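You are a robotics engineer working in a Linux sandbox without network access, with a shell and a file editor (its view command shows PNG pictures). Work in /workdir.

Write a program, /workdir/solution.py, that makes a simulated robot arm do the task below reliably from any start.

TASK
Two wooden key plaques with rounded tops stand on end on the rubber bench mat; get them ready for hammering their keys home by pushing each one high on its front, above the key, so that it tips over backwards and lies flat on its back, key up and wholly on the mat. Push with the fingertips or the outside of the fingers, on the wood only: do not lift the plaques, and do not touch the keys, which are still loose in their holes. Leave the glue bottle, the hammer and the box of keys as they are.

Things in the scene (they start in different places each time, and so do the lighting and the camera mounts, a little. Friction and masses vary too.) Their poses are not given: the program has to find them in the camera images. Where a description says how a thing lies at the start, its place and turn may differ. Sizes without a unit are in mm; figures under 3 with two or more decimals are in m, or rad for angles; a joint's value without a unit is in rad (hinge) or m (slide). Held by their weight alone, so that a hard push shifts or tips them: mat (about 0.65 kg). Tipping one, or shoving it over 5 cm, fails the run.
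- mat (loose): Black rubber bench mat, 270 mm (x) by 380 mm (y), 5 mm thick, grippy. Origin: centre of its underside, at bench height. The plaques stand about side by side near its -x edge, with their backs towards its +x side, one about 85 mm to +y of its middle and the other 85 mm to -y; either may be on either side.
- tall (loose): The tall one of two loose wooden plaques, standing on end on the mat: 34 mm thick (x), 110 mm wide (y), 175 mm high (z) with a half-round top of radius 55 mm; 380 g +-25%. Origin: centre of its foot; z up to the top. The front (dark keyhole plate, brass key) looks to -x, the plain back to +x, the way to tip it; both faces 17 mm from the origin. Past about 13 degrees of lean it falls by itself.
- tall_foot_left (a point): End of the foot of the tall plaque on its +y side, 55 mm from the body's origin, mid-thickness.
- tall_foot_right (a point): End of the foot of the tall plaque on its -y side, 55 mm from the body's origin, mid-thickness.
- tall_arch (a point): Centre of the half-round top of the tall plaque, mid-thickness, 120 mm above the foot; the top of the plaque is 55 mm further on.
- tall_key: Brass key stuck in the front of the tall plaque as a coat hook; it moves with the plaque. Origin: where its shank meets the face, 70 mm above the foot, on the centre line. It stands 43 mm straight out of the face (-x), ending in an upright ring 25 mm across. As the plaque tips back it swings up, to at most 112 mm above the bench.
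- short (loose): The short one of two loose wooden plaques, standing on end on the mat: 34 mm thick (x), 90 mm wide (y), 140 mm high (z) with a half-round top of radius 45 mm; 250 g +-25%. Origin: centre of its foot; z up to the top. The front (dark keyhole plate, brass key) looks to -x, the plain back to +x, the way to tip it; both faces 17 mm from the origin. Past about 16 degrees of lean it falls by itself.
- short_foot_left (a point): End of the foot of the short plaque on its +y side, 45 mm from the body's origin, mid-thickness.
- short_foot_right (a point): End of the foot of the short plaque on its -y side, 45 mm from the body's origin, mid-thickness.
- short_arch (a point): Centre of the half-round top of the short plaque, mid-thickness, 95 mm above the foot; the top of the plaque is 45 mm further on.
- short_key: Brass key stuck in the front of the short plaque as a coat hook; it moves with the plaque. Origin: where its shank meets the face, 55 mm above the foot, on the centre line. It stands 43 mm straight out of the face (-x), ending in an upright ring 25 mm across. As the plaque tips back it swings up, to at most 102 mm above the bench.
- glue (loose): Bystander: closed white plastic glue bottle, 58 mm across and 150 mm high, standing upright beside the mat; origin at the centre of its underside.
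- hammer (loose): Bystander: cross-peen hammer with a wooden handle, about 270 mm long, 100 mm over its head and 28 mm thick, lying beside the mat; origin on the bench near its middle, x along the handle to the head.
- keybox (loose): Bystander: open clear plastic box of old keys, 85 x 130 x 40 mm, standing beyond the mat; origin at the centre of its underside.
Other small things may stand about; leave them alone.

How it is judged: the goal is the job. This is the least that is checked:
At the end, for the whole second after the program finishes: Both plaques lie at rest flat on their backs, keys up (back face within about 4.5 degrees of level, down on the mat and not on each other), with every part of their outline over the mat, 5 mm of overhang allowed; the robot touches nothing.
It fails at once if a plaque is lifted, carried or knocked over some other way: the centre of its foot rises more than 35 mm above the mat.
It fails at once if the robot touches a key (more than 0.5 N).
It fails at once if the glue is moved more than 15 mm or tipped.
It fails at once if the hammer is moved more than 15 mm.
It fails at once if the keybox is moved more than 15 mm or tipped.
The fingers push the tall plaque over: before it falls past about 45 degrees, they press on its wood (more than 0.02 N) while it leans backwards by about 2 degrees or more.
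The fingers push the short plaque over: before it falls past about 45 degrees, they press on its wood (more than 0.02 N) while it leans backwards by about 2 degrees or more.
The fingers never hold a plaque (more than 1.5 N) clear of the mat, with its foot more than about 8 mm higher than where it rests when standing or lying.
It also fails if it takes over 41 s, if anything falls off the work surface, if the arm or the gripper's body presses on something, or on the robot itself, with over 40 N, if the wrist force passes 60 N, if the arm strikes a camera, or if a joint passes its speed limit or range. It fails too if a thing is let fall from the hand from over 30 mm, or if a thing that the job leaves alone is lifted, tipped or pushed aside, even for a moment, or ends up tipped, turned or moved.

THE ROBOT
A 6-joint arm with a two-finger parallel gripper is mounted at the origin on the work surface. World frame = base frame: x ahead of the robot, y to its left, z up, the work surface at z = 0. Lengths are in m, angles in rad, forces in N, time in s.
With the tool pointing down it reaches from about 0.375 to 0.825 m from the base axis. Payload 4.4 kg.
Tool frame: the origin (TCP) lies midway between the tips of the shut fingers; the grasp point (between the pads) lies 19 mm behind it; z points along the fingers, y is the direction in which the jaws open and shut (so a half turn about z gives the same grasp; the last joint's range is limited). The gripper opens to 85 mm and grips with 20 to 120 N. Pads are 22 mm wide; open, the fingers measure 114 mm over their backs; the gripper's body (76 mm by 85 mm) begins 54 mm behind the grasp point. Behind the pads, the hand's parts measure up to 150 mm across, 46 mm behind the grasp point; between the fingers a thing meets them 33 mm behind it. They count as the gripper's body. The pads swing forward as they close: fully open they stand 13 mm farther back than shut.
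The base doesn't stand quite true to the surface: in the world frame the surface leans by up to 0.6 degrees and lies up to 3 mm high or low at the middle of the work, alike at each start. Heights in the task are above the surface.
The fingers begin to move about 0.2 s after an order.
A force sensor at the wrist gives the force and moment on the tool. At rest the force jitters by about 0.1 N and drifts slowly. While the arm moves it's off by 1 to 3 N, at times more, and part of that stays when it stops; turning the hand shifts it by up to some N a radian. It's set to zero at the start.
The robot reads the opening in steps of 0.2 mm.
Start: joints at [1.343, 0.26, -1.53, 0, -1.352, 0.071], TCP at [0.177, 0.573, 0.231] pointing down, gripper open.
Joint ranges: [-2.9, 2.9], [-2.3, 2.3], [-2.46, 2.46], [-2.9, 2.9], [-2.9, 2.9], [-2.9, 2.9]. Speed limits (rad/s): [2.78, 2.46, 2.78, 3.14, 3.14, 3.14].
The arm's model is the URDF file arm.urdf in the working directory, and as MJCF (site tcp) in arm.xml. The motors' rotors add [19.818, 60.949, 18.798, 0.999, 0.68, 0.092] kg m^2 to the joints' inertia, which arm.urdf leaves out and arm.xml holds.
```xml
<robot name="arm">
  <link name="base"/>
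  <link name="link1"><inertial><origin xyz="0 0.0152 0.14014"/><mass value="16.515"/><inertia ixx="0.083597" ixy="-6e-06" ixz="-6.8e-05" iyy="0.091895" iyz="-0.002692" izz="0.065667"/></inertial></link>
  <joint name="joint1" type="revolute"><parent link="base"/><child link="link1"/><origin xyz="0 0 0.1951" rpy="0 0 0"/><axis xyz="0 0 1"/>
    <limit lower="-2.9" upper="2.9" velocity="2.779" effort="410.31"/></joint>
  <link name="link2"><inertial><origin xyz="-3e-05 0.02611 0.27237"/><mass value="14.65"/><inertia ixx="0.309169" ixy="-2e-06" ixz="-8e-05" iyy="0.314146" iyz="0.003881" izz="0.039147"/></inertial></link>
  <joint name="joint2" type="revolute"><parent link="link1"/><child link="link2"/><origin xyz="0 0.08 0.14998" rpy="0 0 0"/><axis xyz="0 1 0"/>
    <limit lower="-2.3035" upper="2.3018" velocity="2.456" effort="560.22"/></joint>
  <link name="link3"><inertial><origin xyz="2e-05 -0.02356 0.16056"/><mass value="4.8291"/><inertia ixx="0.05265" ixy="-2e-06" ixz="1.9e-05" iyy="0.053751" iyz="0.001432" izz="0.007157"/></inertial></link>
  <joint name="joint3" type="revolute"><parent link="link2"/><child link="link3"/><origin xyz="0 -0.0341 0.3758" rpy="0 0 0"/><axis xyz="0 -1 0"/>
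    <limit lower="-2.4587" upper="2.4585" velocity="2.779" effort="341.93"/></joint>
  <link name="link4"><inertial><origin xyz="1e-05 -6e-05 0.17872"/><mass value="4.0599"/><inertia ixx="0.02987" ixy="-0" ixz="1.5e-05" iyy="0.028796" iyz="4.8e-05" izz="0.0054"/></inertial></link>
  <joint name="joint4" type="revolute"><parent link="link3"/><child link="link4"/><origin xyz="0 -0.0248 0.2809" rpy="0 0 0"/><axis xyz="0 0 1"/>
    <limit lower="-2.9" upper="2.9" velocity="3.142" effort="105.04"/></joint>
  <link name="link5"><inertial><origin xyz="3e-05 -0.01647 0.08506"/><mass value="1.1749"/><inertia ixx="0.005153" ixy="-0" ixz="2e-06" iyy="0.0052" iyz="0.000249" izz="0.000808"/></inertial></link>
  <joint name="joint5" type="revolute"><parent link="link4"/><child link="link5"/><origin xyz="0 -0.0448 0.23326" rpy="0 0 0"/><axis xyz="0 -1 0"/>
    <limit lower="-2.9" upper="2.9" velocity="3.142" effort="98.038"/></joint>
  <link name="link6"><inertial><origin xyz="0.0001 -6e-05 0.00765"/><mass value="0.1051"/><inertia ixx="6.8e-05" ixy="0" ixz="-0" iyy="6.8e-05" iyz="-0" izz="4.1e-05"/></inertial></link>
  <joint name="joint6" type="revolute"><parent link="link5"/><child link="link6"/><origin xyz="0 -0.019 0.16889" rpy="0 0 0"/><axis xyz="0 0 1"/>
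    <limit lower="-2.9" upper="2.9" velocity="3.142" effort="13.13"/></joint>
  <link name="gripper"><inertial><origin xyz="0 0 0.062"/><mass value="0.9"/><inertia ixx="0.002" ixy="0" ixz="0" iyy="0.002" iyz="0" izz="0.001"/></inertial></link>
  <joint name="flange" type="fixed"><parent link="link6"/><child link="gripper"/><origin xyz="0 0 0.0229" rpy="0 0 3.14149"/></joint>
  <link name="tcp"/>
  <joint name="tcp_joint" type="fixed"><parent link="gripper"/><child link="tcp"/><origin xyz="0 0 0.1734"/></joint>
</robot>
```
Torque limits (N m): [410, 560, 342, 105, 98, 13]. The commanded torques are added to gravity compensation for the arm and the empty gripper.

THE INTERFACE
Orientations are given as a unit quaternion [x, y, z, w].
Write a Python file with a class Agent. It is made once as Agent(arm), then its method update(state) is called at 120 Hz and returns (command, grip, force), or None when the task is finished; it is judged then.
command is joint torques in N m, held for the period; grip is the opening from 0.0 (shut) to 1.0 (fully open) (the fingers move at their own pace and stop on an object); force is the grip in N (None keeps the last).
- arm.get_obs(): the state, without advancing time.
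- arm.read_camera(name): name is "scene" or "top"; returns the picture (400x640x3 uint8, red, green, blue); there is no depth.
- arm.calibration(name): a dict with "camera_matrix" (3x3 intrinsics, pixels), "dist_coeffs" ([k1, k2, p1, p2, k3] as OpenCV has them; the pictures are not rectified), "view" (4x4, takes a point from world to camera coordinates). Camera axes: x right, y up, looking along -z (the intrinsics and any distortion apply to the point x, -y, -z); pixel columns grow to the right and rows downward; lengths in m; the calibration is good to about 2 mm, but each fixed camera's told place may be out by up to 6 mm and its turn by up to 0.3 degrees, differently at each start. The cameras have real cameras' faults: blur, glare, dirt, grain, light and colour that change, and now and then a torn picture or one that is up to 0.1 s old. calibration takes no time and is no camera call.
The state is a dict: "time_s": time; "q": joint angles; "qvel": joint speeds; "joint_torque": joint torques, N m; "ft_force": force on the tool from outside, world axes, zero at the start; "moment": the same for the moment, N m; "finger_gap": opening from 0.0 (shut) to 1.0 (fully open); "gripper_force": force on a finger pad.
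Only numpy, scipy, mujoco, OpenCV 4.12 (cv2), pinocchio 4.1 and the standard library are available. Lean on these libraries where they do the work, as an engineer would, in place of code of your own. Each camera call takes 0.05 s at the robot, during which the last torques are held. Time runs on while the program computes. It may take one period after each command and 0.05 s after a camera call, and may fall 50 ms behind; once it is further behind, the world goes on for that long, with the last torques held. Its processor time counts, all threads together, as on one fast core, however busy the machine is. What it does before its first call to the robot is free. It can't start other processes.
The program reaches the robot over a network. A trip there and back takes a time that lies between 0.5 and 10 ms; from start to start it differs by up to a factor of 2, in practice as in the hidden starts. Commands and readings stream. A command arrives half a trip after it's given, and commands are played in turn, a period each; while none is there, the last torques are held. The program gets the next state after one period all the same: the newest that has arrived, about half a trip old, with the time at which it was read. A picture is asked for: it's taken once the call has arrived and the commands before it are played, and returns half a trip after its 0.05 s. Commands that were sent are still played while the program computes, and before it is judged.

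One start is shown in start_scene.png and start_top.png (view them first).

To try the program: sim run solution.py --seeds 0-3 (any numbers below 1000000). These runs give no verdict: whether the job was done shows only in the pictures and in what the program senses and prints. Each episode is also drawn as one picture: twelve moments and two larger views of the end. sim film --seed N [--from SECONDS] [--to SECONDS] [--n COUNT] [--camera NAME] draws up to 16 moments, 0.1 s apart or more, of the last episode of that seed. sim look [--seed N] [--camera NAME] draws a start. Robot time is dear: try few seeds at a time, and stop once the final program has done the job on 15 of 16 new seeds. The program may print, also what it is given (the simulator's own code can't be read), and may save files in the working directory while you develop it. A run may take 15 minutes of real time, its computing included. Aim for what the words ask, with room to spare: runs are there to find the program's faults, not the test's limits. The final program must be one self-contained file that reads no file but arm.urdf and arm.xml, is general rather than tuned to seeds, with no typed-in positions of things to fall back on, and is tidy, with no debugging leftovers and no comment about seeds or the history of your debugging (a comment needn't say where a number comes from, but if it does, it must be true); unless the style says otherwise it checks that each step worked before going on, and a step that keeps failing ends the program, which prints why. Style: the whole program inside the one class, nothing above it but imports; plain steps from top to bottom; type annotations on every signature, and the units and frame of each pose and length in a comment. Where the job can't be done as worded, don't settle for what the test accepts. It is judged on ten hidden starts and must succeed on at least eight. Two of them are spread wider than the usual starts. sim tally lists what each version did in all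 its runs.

View /workdir/start_scene.png

View /workdir/start_top.png

```bash
cd /workdir; ls -la; cat arm.xml; sim --help; nproc; python -V
```

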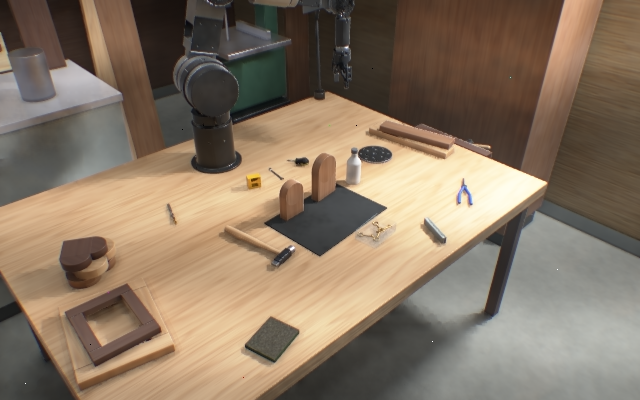

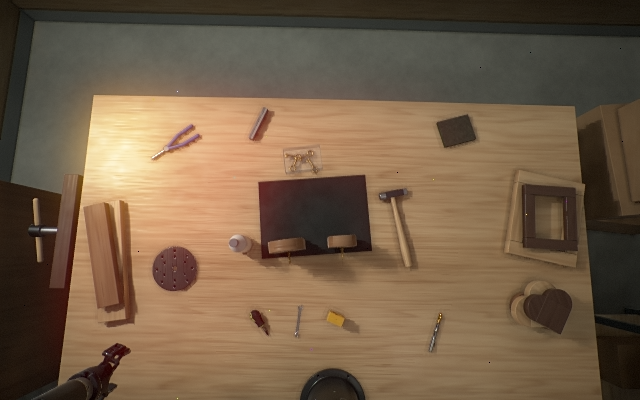

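```text
total 584
drwxr-xr-x  3 agent agent   4096 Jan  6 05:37 .
drwxr-xr-x 23 root  root    4096 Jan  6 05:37 ..
-rw-r--r--  1 agent agent   3039 Jan  1  1970 arm.urdf
-rw-r--r--  1 agent agent   2074 Jan  1  1970 arm.xml
drwxr-xr-x  2 agent agent   4096 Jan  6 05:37 pics
-rw-r--r--  1 agent agent 288680 Jan  1  1970 start_scene.png
-rw-r--r--  1 agent agent 286042 Jan  1  1970 start_top.png
<mujoco model="arm">
  <compiler angle="radian" eulerseq="XYZ"/>
  <worldbody>
    <body name="link1" pos="0 0 0.1951" euler="0 0 0">
      <joint name="joint1" axis="0 0 1" range="-2.9 2.9" armature="19.8"/>
      <inertial pos="0 0.0152 0.14014" mass="16.515" fullinertia="0.083597 0.091895 0.065667 -6e-06 -6.8e-05 -0.002692"/>
      <body name="link2" pos="0 0.08 0.14998" euler="0 0 0">
        <joint name="joint2" axis="0 1 0" range="-2.3035 2.3018" armature="60.9"/>
        <inertial pos="-3e-05 0.02611 0.27237" mass="14.65" fullinertia="0.309169 0.314146 0.039147 -2e-06 -8e-05 0.003881"/>
        <body name="link3" pos="0 -0.0341 0.3758" euler="0 0 0">
          <joint name="joint3" axis="0 -1 0" range="-2.4587 2.4585" armature="18.8"/>
          <inertial pos="2e-05 -0.02356 0.16056" mass="4.8291" fullinertia="0.05265 0.053751 0.007157 -2e-06 1.9e-05 0.001432"/>
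          <body name="link4" pos="0 -0.0248 0.2809" euler="0 0 0">
            <joint name="joint4" axis="0 0 1" range="-2.9 2.9" armature="0.999"/>
            <inertial pos="1e-05 -6e-05 0.17872" mass="4.0599" fullinertia="0.02987 0.028796 0.0054 -0 1.5e-05 4.8e-05"/>
            <body name="link5" pos="0 -0.0448 0.23326" euler="0 0 0">
              <joint name="joint5" axis="0 -1 0" range="-2.9 2.9" armature="0.68"/>
              <inertial pos="3e-05 -0.01647 0.08506" mass="1.1749" fullinertia="0.005153 0.0052 0.000808 -0 2e-06 0.000249"/>
              <body name="link6" pos="0 -0.019 0.16889" euler="0 0 0">
                <joint name="joint6" axis="0 0 1" range="-2.9 2.9" armature="0.0923"/>
                <inertial pos="0.0001 -6e-05 0.00765" mass="0.1051" fullinertia="6.8e-05 6.8e-05 4.1e-05 0 -0 -0"/>
                <body name="gripper" pos="0 0 0.0229" euler="0 0 3.14149">
                  <inertial pos="0 0 0.062" mass="0.9" diaginertia="0.002 0.002 0.001"/>
                  <site name="tcp" pos="0 0 0.1734"/>
                </body>
              </body>
            </body>
          </body>
        </body>
      </body>
    </body>
  </worldbody>
</mujoco>usage: sim [-h] {run,look,film,tally} ...

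positional arguments:
  {run,look,film,tally}

options:
  -h, --help            show this help message and exit
4
Python 3.13.15
```

```bash
cd /workdir; for c in run look film tally; do sim $c --help; done; ls pics; sim tally
python -c "
import cv2
a=cv2.imread('start_top.png')[130:300,200:440];b=cv2.imread('start_scene.png')[120:290,200:440]
import numpy as np
cv2.imwrite('z.png',cv2.resize(np.vstack([a,b]),None,fx=4,fy=4,interpolation=cv2.INTER_CUBIC))"
```

View /workdir/z.png

```text
usage: sim run [-h] [--seeds SEEDS] [--film] program

positional arguments:
  program

options:
  -h, --help     show this help message and exit
  --seeds SEEDS
  --film
usage: sim look [-h] [--seed SEED] [--camera CAMERA]

options:
  -h, --help       show this help message and exit
  --seed SEED
  --camera CAMERA
usage: sim film [-h] [--seed SEED] [--from START] [--to STOP] [--n N]
                [--camera CAMERA]

options:
  -h, --help       show this help message and exit
  --seed SEED
  --from START
  --to STOP
  --n N
  --camera CAMERA
usage: sim tally [-h] [program]

positional arguments:
  program

options:
  -h, --help  show this help message and exit
no runs yet
```

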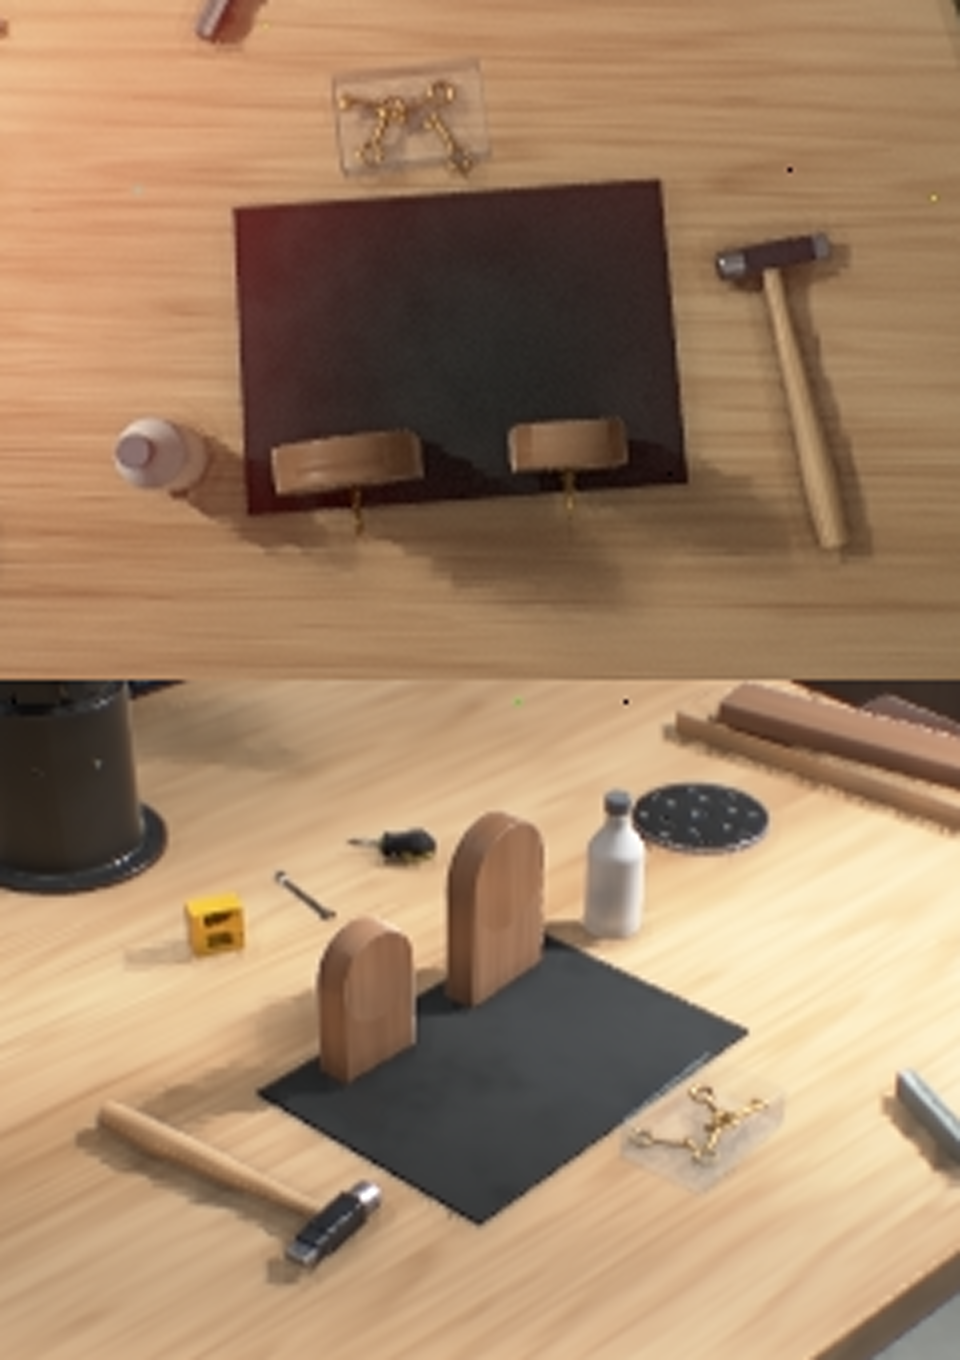

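```bash
cd /workdir; mkdir -p data; cat > probe.py <<'E'
import numpy as np, pickle, time
class Agent:
    def __init__(self, arm):
        self.arm=arm
    def update(self, s):
        a=self.arm
        d={'cal':{n:a.calibration(n) for n in('top','scene')},'img':{n:[a.read_camera(n) for _ in range(3)] for n in('top','scene')},'s':s,'s2':a.get_obs()}
        tag=str(int(time.time()*1000))
        pickle.dump(d,open(f'data/p{tag}.pkl','wb'))
        print(tag,d['cal'],s,d['s2'])
        return None
E
time sim run probe.py --seeds 0-5; ls data pics; sim look --seed 7 --camera top
```

```text
seed 0: ran (1.61 s)
  peaks (forces smoothed over 0.04 s; joint_speed as a share of its limit): {'wrist_N': 0.04, 'joint_speed': 0.0}
  printed:
    1799213912324 {'top': {'camera_matrix': array([[359.5       ,   0.        , 327.53888889],
           [  0.        , 359.11111111, 200.        ],
           [  0.        ,   0.        ,   1.        ]]), 'dist_coeffs': array([-5.457e-02,  6.415e-02,  2.800e-04, -1.000e-05, -2.073e-02]), 'view': array([[ 0.01100637, -0.99992393,  0.00556652,  0.01395114],
           [ 0.99032096,  0.0116706 ,  0.13830474, -0.64592034],
           [-0.13835919,  0.00399041,  0.99037408, -1.16333602],
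           [ 0.        ,  0.        ,  0.        ,  1.        ]])}, 'scene': {'camera_matrix': array([[513.88888889,   0.        , 319.5       ],
           [  0.        , 513.88888889, 199.5       ],
           [  0.        ,   0.        ,   1.        ]]), 'dist_coeffs': array([0., 0., 0., 0., 0.]), 'view': array([[ 6.80296706e-01,  7.32934823e-01, -1.71372403e-03,
            -4.42878036e-01],
           [-4.09189197e-01,  3.81739707e-01,  8.28757502e-01,
             1.72168798e-01],
           [ 6.08079430e-01, -5.63099761e-01,  5.59605277e-01,
            -2.25936488e+00],
           [ 0.00000000e+00,  0.00000000e+00,  0.00000000e+00,
             1.00000000e+00]])}} {'time_s': 0.0, 'q': array([ 1.34318987e+00,  2.60497342e-01, -1.53042473e+00,  8.26659014e-05,
           -1.35170101e+00,  7.12664830e-02]), 'qvel': array([ 3.75174916e-04, -2.16954328e-04, -7.57461086e-04, -3.14094917e-04,
           -6.25445259e-04, -2.38217455e-05]), 'joint_torque': array([-2.47665188e-01, -5.59989332e+01,  3.60696413e+01, -1.36268117e+00,
            8.56885651e-03,  1.74829320e-02]), 'ft_force': array([0., 0., 0.]), 'moment': array([-4.97363228e-05, -6.99805952e-04,  4.23319898e-04]), 'gripper_force': 0.0, 'finger_gap': 1.0004683840749415} {'time_s': 0.3083, 'q': array([ 1.34322039e+00,  2.60515724e-01, -1.53042525e+00,  9.56206455e-05,
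           -1.35171251e+00,  7.13149266e-02]), 'qvel': array([ 0.00017121,  0.0005648 , -0.00018814, -0.00037147,  0.00030124,
            0.00047928]), 'joint_torque': array([-3.27057908e-01, -5.61964708e+01,  3.61230962e+01, -1.27114062e+00,
           -2.40533156e-02,  4.66704559e-02]), 'ft_force': array([ 0.07805201, -0.07838573, -0.02894911]), 'moment': array([-0.00551033,  0.00559555,  0.00157783]), 'gripper_force': 0.0, 'finger_gap': 1.0004683840749415}
seed 1: ran (1.61 s)
  peaks (forces smoothed over 0.04 s; joint_speed as a share of its limit): {'wrist_N': 0.04, 'joint_speed': 0.0}
  printed:
    1799213912305 {'top': {'camera_matrix': array([[359.5       ,   0.        , 327.53888889],
           [  0.        , 359.11111111, 200.        ],
           [  0.        ,   0.        ,   1.        ]]), 'dist_coeffs': array([-5.457e-02,  6.415e-02,  2.800e-04, -1.000e-05, -2.073e-02]), 'view': array([[ 1.43268137e-02, -9.99396152e-01,  3.16555334e-02,
             1.11276925e-03],
           [ 9.89632219e-01,  1.86973947e-02,  1.42402526e-01,
            -6.47940308e-01],
           [-1.42908412e-01,  2.92871613e-02,  9.89302506e-01,
            -1.14316762e+00],
           [ 0.00000000e+00,  0.00000000e+00,  0.00000000e+00,
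             1.00000000e+00]])}, 'scene': {'camera_matrix': array([[513.88888889,   0.        , 319.5       ],
           [  0.        , 513.88888889, 199.5       ],
           [  0.        ,   0.        ,   1.        ]]), 'dist_coeffs': array([0., 0., 0., 0., 0.]), 'view': array([[ 0.69478014,  0.71886916, -0.02253188, -0.46297649],
           [-0.40221046,  0.41432243,  0.81643351,  0.19152745],
           [ 0.59624433, -0.55817923,  0.57699969, -2.23241165],
           [ 0.        ,  0.        ,  0.        ,  1.        ]])}} {'time_s': 0.0, 'q': array([ 1.34320558e+00,  2.60511736e-01, -1.53044664e+00,  6.70319324e-05,
           -1.35169657e+00,  7.13080272e-02]), 'qvel': array([-1.40829876e-04,  1.46793063e-04, -6.47406160e-04, -3.45948078e-05,
            8.10435009e-04,  6.27257803e-04]), 'joint_torque': array([-2.38168537e-01, -5.60563594e+01,  3.60913160e+01, -1.35617759e+00,
            5.69616754e-02,  4.07471292e-02]), 'ft_force': array([0., 0., 0.]), 'moment': array([0.00811115, 0.00540712, 0.00305637]), 'gripper_force': 0.0, 'finger_gap': 1.0004683840749415} {'time_s': 0.3083, 'q': array([ 1.34322079e+00,  2.60509496e-01, -1.53045089e+00,  8.77014095e-05,
           -1.35168980e+00,  7.12921242e-02]), 'qvel': array([ 1.87471587e-04, -3.02153313e-04,  2.14582580e-04, -2.66520069e-04,
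            2.13904186e-04, -7.53209570e-05]), 'joint_torque': array([-2.99938946e-01, -5.61914008e+01,  3.61398708e+01, -1.31583356e+00,
           -9.97473211e-03, -1.02670513e-02]), 'ft_force': array([ 0.02272501,  0.16289464, -0.0340284 ]), 'moment': array([0.00601517, 0.00394562, 0.00183147]), 'gripper_force': 0.0, 'finger_gap': 1.0004683840749415}
seed 2: ran (1.61 s)
  peaks (forces smoothed over 0.04 s; joint_speed as a share of its limit): {'wrist_N': 0.04, 'joint_speed': 0.0}
  printed:
    1799213912153 {'top': {'camera_matrix': array([[359.5       ,   0.        , 327.53888889],
           [  0.        , 359.11111111, 200.        ],
           [  0.        ,   0.        ,   1.        ]]), 'dist_coeffs': array([-5.457e-02,  6.415e-02,  2.800e-04, -1.000e-05, -2.073e-02]), 'view': array([[ 0.00222302, -0.99967824, -0.02526793,  0.04793512],
           [ 0.99060332, -0.00125393,  0.13676071, -0.63864571],
           [-0.13674839, -0.02533452,  0.9902818 , -1.14717973],
           [ 0.        ,  0.        ,  0.        ,  1.        ]])}, 'scene': {'camera_matrix': array([[513.88888889,   0.        , 319.5       ],
           [  0.        , 513.88888889, 199.5       ],
           [  0.        ,   0.        ,   1.        ]]), 'dist_coeffs': array([0., 0., 0., 0., 0.]), 'view': array([[ 0.68650319,  0.72709208,  0.00710511, -0.46965416],
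           [-0.41024561,  0.37923954,  0.82938285,  0.15411792],
           [ 0.60034316, -0.57228881,  0.55863548, -2.21950341],
           [ 0.        ,  0.        ,  0.        ,  1.        ]])}} {'time_s': 0.0, 'q': array([ 1.34322672e+00,  2.60512273e-01, -1.53043654e+00,  8.12012399e-05,
           -1.35171366e+00,  7.13206279e-02]), 'qvel': array([-0.00023388, -0.00031909,  0.0004643 ,  0.00026569,  0.00044887,
           -0.0005725 ]), 'joint_torque': array([-2.47507866e-01, -5.60949619e+01,  3.60679299e+01, -1.36355420e+00,
            1.25425561e-02, -3.15797803e-02]), 'ft_force': array([0., 0., 0.]), 'moment': array([-0.00012452,  0.00117837,  0.0008886 ]), 'gripper_force': 0.0, 'finger_gap': 1.0004683840749415} {'time_s': 0.3083, 'q': array([ 1.34319467e+00,  2.60499586e-01, -1.53045787e+00,  7.48859629e-05,
           -1.35169427e+00,  7.12711198e-02]), 'qvel': array([ 7.53318125e-05,  3.44758212e-04,  1.49698887e-04, -4.51036878e-04,
           -1.52641836e-04,  8.12454248e-04]), 'joint_torque': array([-2.79114087e-01, -5.62633716e+01,  3.61048940e+01, -1.26943126e+00,
            3.42700128e-02,  1.85348766e-02]), 'ft_force': array([ 0.02877523,  0.10092908, -0.11289499]), 'moment': array([-0.00674101, -0.00607234, -0.00178061]), 'gripper_force': 0.0, 'finger_gap': 1.0004683840749415}
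seed 3: ran (1.61 s)
  peaks (forces smoothed over 0.04 s; joint_speed as a share of its limit): {'wrist_N': 0.04, 'joint_speed': 0.0}
  printed:
    1799213912045 {'top': {'camera_matrix': array([[359.5       ,   0.        , 327.53888889],
           [  0.        , 359.11111111, 200.        ],
           [  0.        ,   0.        ,   1.        ]]), 'dist_coeffs': array([-5.457e-02,  6.415e-02,  2.800e-04, -1.000e-05, -2.073e-02]), 'view': array([[ 1.48677732e-02, -9.99889178e-01,  7.62210926e-04,
             6.25646756e-03],
           [ 9.95094163e-01,  1.48710329e-02,  9.78082776e-02,
            -6.25434852e-01],
           [-9.78087731e-02, -6.95719646e-04,  9.95204984e-01,
            -1.20198424e+00],
           [ 0.00000000e+00,  0.00000000e+00,  0.00000000e+00,
             1.00000000e+00]])}, 'scene': {'camera_matrix': array([[513.88888889,   0.        , 319.5       ],
           [  0.        , 513.88888889, 199.5       ],
           [  0.        ,   0.        ,   1.        ]]), 'dist_coeffs': array([0., 0., 0., 0., 0.]), 'view': array([[ 0.68100048,  0.73221642, -0.00987211, -0.44763139],
           [-0.4052595 ,  0.38807313,  0.82774633,  0.16256591],
           [ 0.60992055, -0.55969488,  0.56101565, -2.23701334],
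           [ 0.        ,  0.        ,  0.        ,  1.        ]])}} {'time_s': 0.0, 'q': array([ 1.34321149e+00,  2.60509447e-01, -1.53045222e+00,  7.94163221e-05,
           -1.35167543e+00,  7.12997513e-02]), 'qvel': array([-3.56767202e-04,  3.88080140e-04,  7.14488704e-05,  4.14222027e-04,
           -1.50671619e-04, -3.97265128e-04]), 'joint_torque': array([-2.84161074e-01, -5.61598180e+01,  3.60580640e+01, -1.31442286e+00,
            3.32079607e-02, -6.31441746e-03]), 'ft_force': array([0., 0., 0.]), 'moment': array([-0.00638546,  0.00100014,  0.00486779]), 'gripper_force': 0.0, 'finger_gap': 1.0004683840749415} {'time_s': 0.3083, 'q': array([ 1.34319994e+00,  2.60514324e-01, -1.53044029e+00,  6.64518350e-05,
           -1.35169551e+00,  7.12897751e-02]), 'qvel': array([ 0.00063737, -0.00017049,  0.00012114, -0.00025422,  0.00062061,
           -0.00022013]), 'joint_torque': array([-2.57822812e-01, -5.61778837e+01,  3.61173302e+01, -1.23613869e+00,
            4.98814102e-02,  7.67465893e-03]), 'ft_force': array([0.08339551, 0.13326606, 0.07378205]), 'moment': array([0.012164  , 0.0019912 , 0.00554458]), 'gripper_force': 0.0, 'finger_gap': 1.0004683840749415}
seed 4: ran (1.61 s)
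  peaks (forces smoothed over 0.04 s; joint_speed as a share of its limit): {'wrist_N': 0.04, 'joint_speed': 0.0}
  printed:
    1799213916881 {'top': {'camera_matrix': array([[359.5       ,   0.        , 327.53888889],
           [  0.        , 359.11111111, 200.        ],
           [  0.        ,   0.        ,   1.        ]]), 'dist_coeffs': array([-5.457e-02,  6.415e-02,  2.800e-04, -1.000e-05, -2.073e-02]), 'view': array([[-0.02712949, -0.99963071,  0.00155851,  0.02913104],
           [ 0.99008163, -0.02665527,  0.13794152, -0.66127261],
           [-0.13784904,  0.00528534,  0.99043915, -1.16703083],
           [ 0.        ,  0.        ,  0.        ,  1.        ]])}, 'scene': {'camera_matrix': array([[513.88888889,   0.        , 319.5       ],
           [  0.        , 513.88888889, 199.5       ],
           [  0.        ,   0.        ,   1.        ]]), 'dist_coeffs': array([0., 0., 0., 0., 0.]), 'view': array([[ 0.65934316,  0.75181208,  0.0067222 , -0.41761067],
           [-0.41239298,  0.35416596,  0.83934409,  0.14636076],
           [ 0.62864826, -0.55618798,  0.54355892, -2.26340751],
           [ 0.        ,  0.        ,  0.        ,  1.        ]])}} {'time_s': 0.0, 'q': array([ 1.34320928e+00,  2.60512397e-01, -1.53044097e+00,  9.20102663e-05,
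           -1.35169329e+00,  7.12986807e-02]), 'qvel': array([-7.95140696e-05,  1.91951688e-04, -2.22453953e-04, -3.36612714e-04,
           -3.47664005e-04,  1.53675268e-04]), 'joint_torque': array([-2.55145190e-01, -5.61289405e+01,  3.60578678e+01, -1.34618759e+00,
           -2.66219925e-02, -2.39987276e-02]), 'ft_force': array([0., 0., 0.]), 'moment': array([ 0.00113273, -0.00211858,  0.00991393]), 'gripper_force': 0.0, 'finger_gap': 1.0004683840749415} {'time_s': 0.3083, 'q': array([ 1.34319226e+00,  2.60511293e-01, -1.53043859e+00,  9.12649391e-05,
           -1.35171887e+00,  7.13170333e-02]), 'qvel': array([-2.17806950e-05, -3.78397238e-04,  4.26027151e-05, -5.96311478e-07,
           -8.76164766e-05,  2.62624063e-04]), 'joint_torque': array([-3.15525376e-01, -5.61918137e+01,  3.60305563e+01, -1.28152031e+00,
           -1.09092306e-02,  4.52495466e-02]), 'ft_force': array([-0.01916296, -0.09976099, -0.09853113]), 'moment': array([-0.00066111,  0.00275563,  0.01312182]), 'gripper_force': 0.0, 'finger_gap': 1.0004683840749415}
seed 5: ran (1.61 s)
  peaks (forces smoothed over 0.04 s; joint_speed as a share of its limit): {'wrist_N': 0.04, 'joint_speed': 0.0}
  printed:
    1799213917037 {'top': {'camera_matrix': array([[359.5       ,   0.        , 327.53888889],
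           [  0.        , 359.11111111, 200.        ],
           [  0.        ,   0.        ,   1.        ]]), 'dist_coeffs': array([-5.457e-02,  6.415e-02,  2.800e-04, -1.000e-05, -2.073e-02]), 'view': array([[-0.00685473, -0.99991311,  0.01125987,  0.01510452],
           [ 0.99163242, -0.0053455 ,  0.12898283, -0.63948237],
           [-0.12891144,  0.0120498 ,  0.9915829 , -1.18237889],
           [ 0.        ,  0.        ,  0.        ,  1.        ]])}, 'scene': {'camera_matrix': array([[513.88888889,   0.        , 319.5       ],
           [  0.        , 513.88888889, 199.5       ],
           [  0.        ,   0.        ,   1.        ]]), 'dist_coeffs': array([0., 0., 0., 0., 0.]), 'view': array([[ 0.67631712,  0.73654933, -0.00949907, -0.44739053],
           [-0.40514882,  0.38272527,  0.83028658,  0.16420528],
           [ 0.61518256, -0.55768849,  0.55725575, -2.25732046],
           [ 0.        ,  0.        ,  0.        ,  1.        ]])}} {'time_s': 0.0, 'q': array([ 1.34321267e+00,  2.60495743e-01, -1.53044505e+00,  5.54643941e-05,
           -1.35169031e+00,  7.12789454e-02]), 'qvel': array([ 2.04799173e-04,  8.02762718e-04, -3.73997235e-04, -6.69535453e-04,
            2.26712074e-04, -3.55539909e-05]), 'joint_torque': array([-2.50813440e-01, -5.62092038e+01,  3.60140042e+01, -1.32600306e+00,
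           -3.83757846e-02,  2.03540667e-02]), 'ft_force': array([0., 0., 0.]), 'moment': array([-0.00954107, -0.0033557 , -0.00081399]), 'gripper_force': 0.0, 'finger_gap': 1.0004683840749415} {'time_s': 0.3083, 'q': array([ 1.34320116e+00,  2.60498320e-01, -1.53043635e+00,  6.78792089e-05,
           -1.35169034e+00,  7.12933562e-02]), 'qvel': array([ 0.00065578, -0.00036499,  0.00036518, -0.00044013,  0.00028186,
            0.00036596]), 'joint_torque': array([-2.63099543e-01, -5.62145938e+01,  3.60539734e+01, -1.30796614e+00,
           -2.76627980e-02,  4.82615653e-02]), 'ft_force': array([-0.08257211, -0.06305761, -0.02978585]), 'moment': array([-0.01105714,  0.00418801, -0.00232781]), 'gripper_force': 0.0, 'finger_gap': 1.0004683840749415}
6 run
data:
p1799213912045.pkl
p1799213912153.pkl
p1799213912305.pkl
p1799213912324.pkl
p1799213916881.pkl
p1799213917037.pkl

pics:
picture: /workdir/pics/look_1.png

real	0m10.988s
user	0m0.020s
sys	0m0.011s
```

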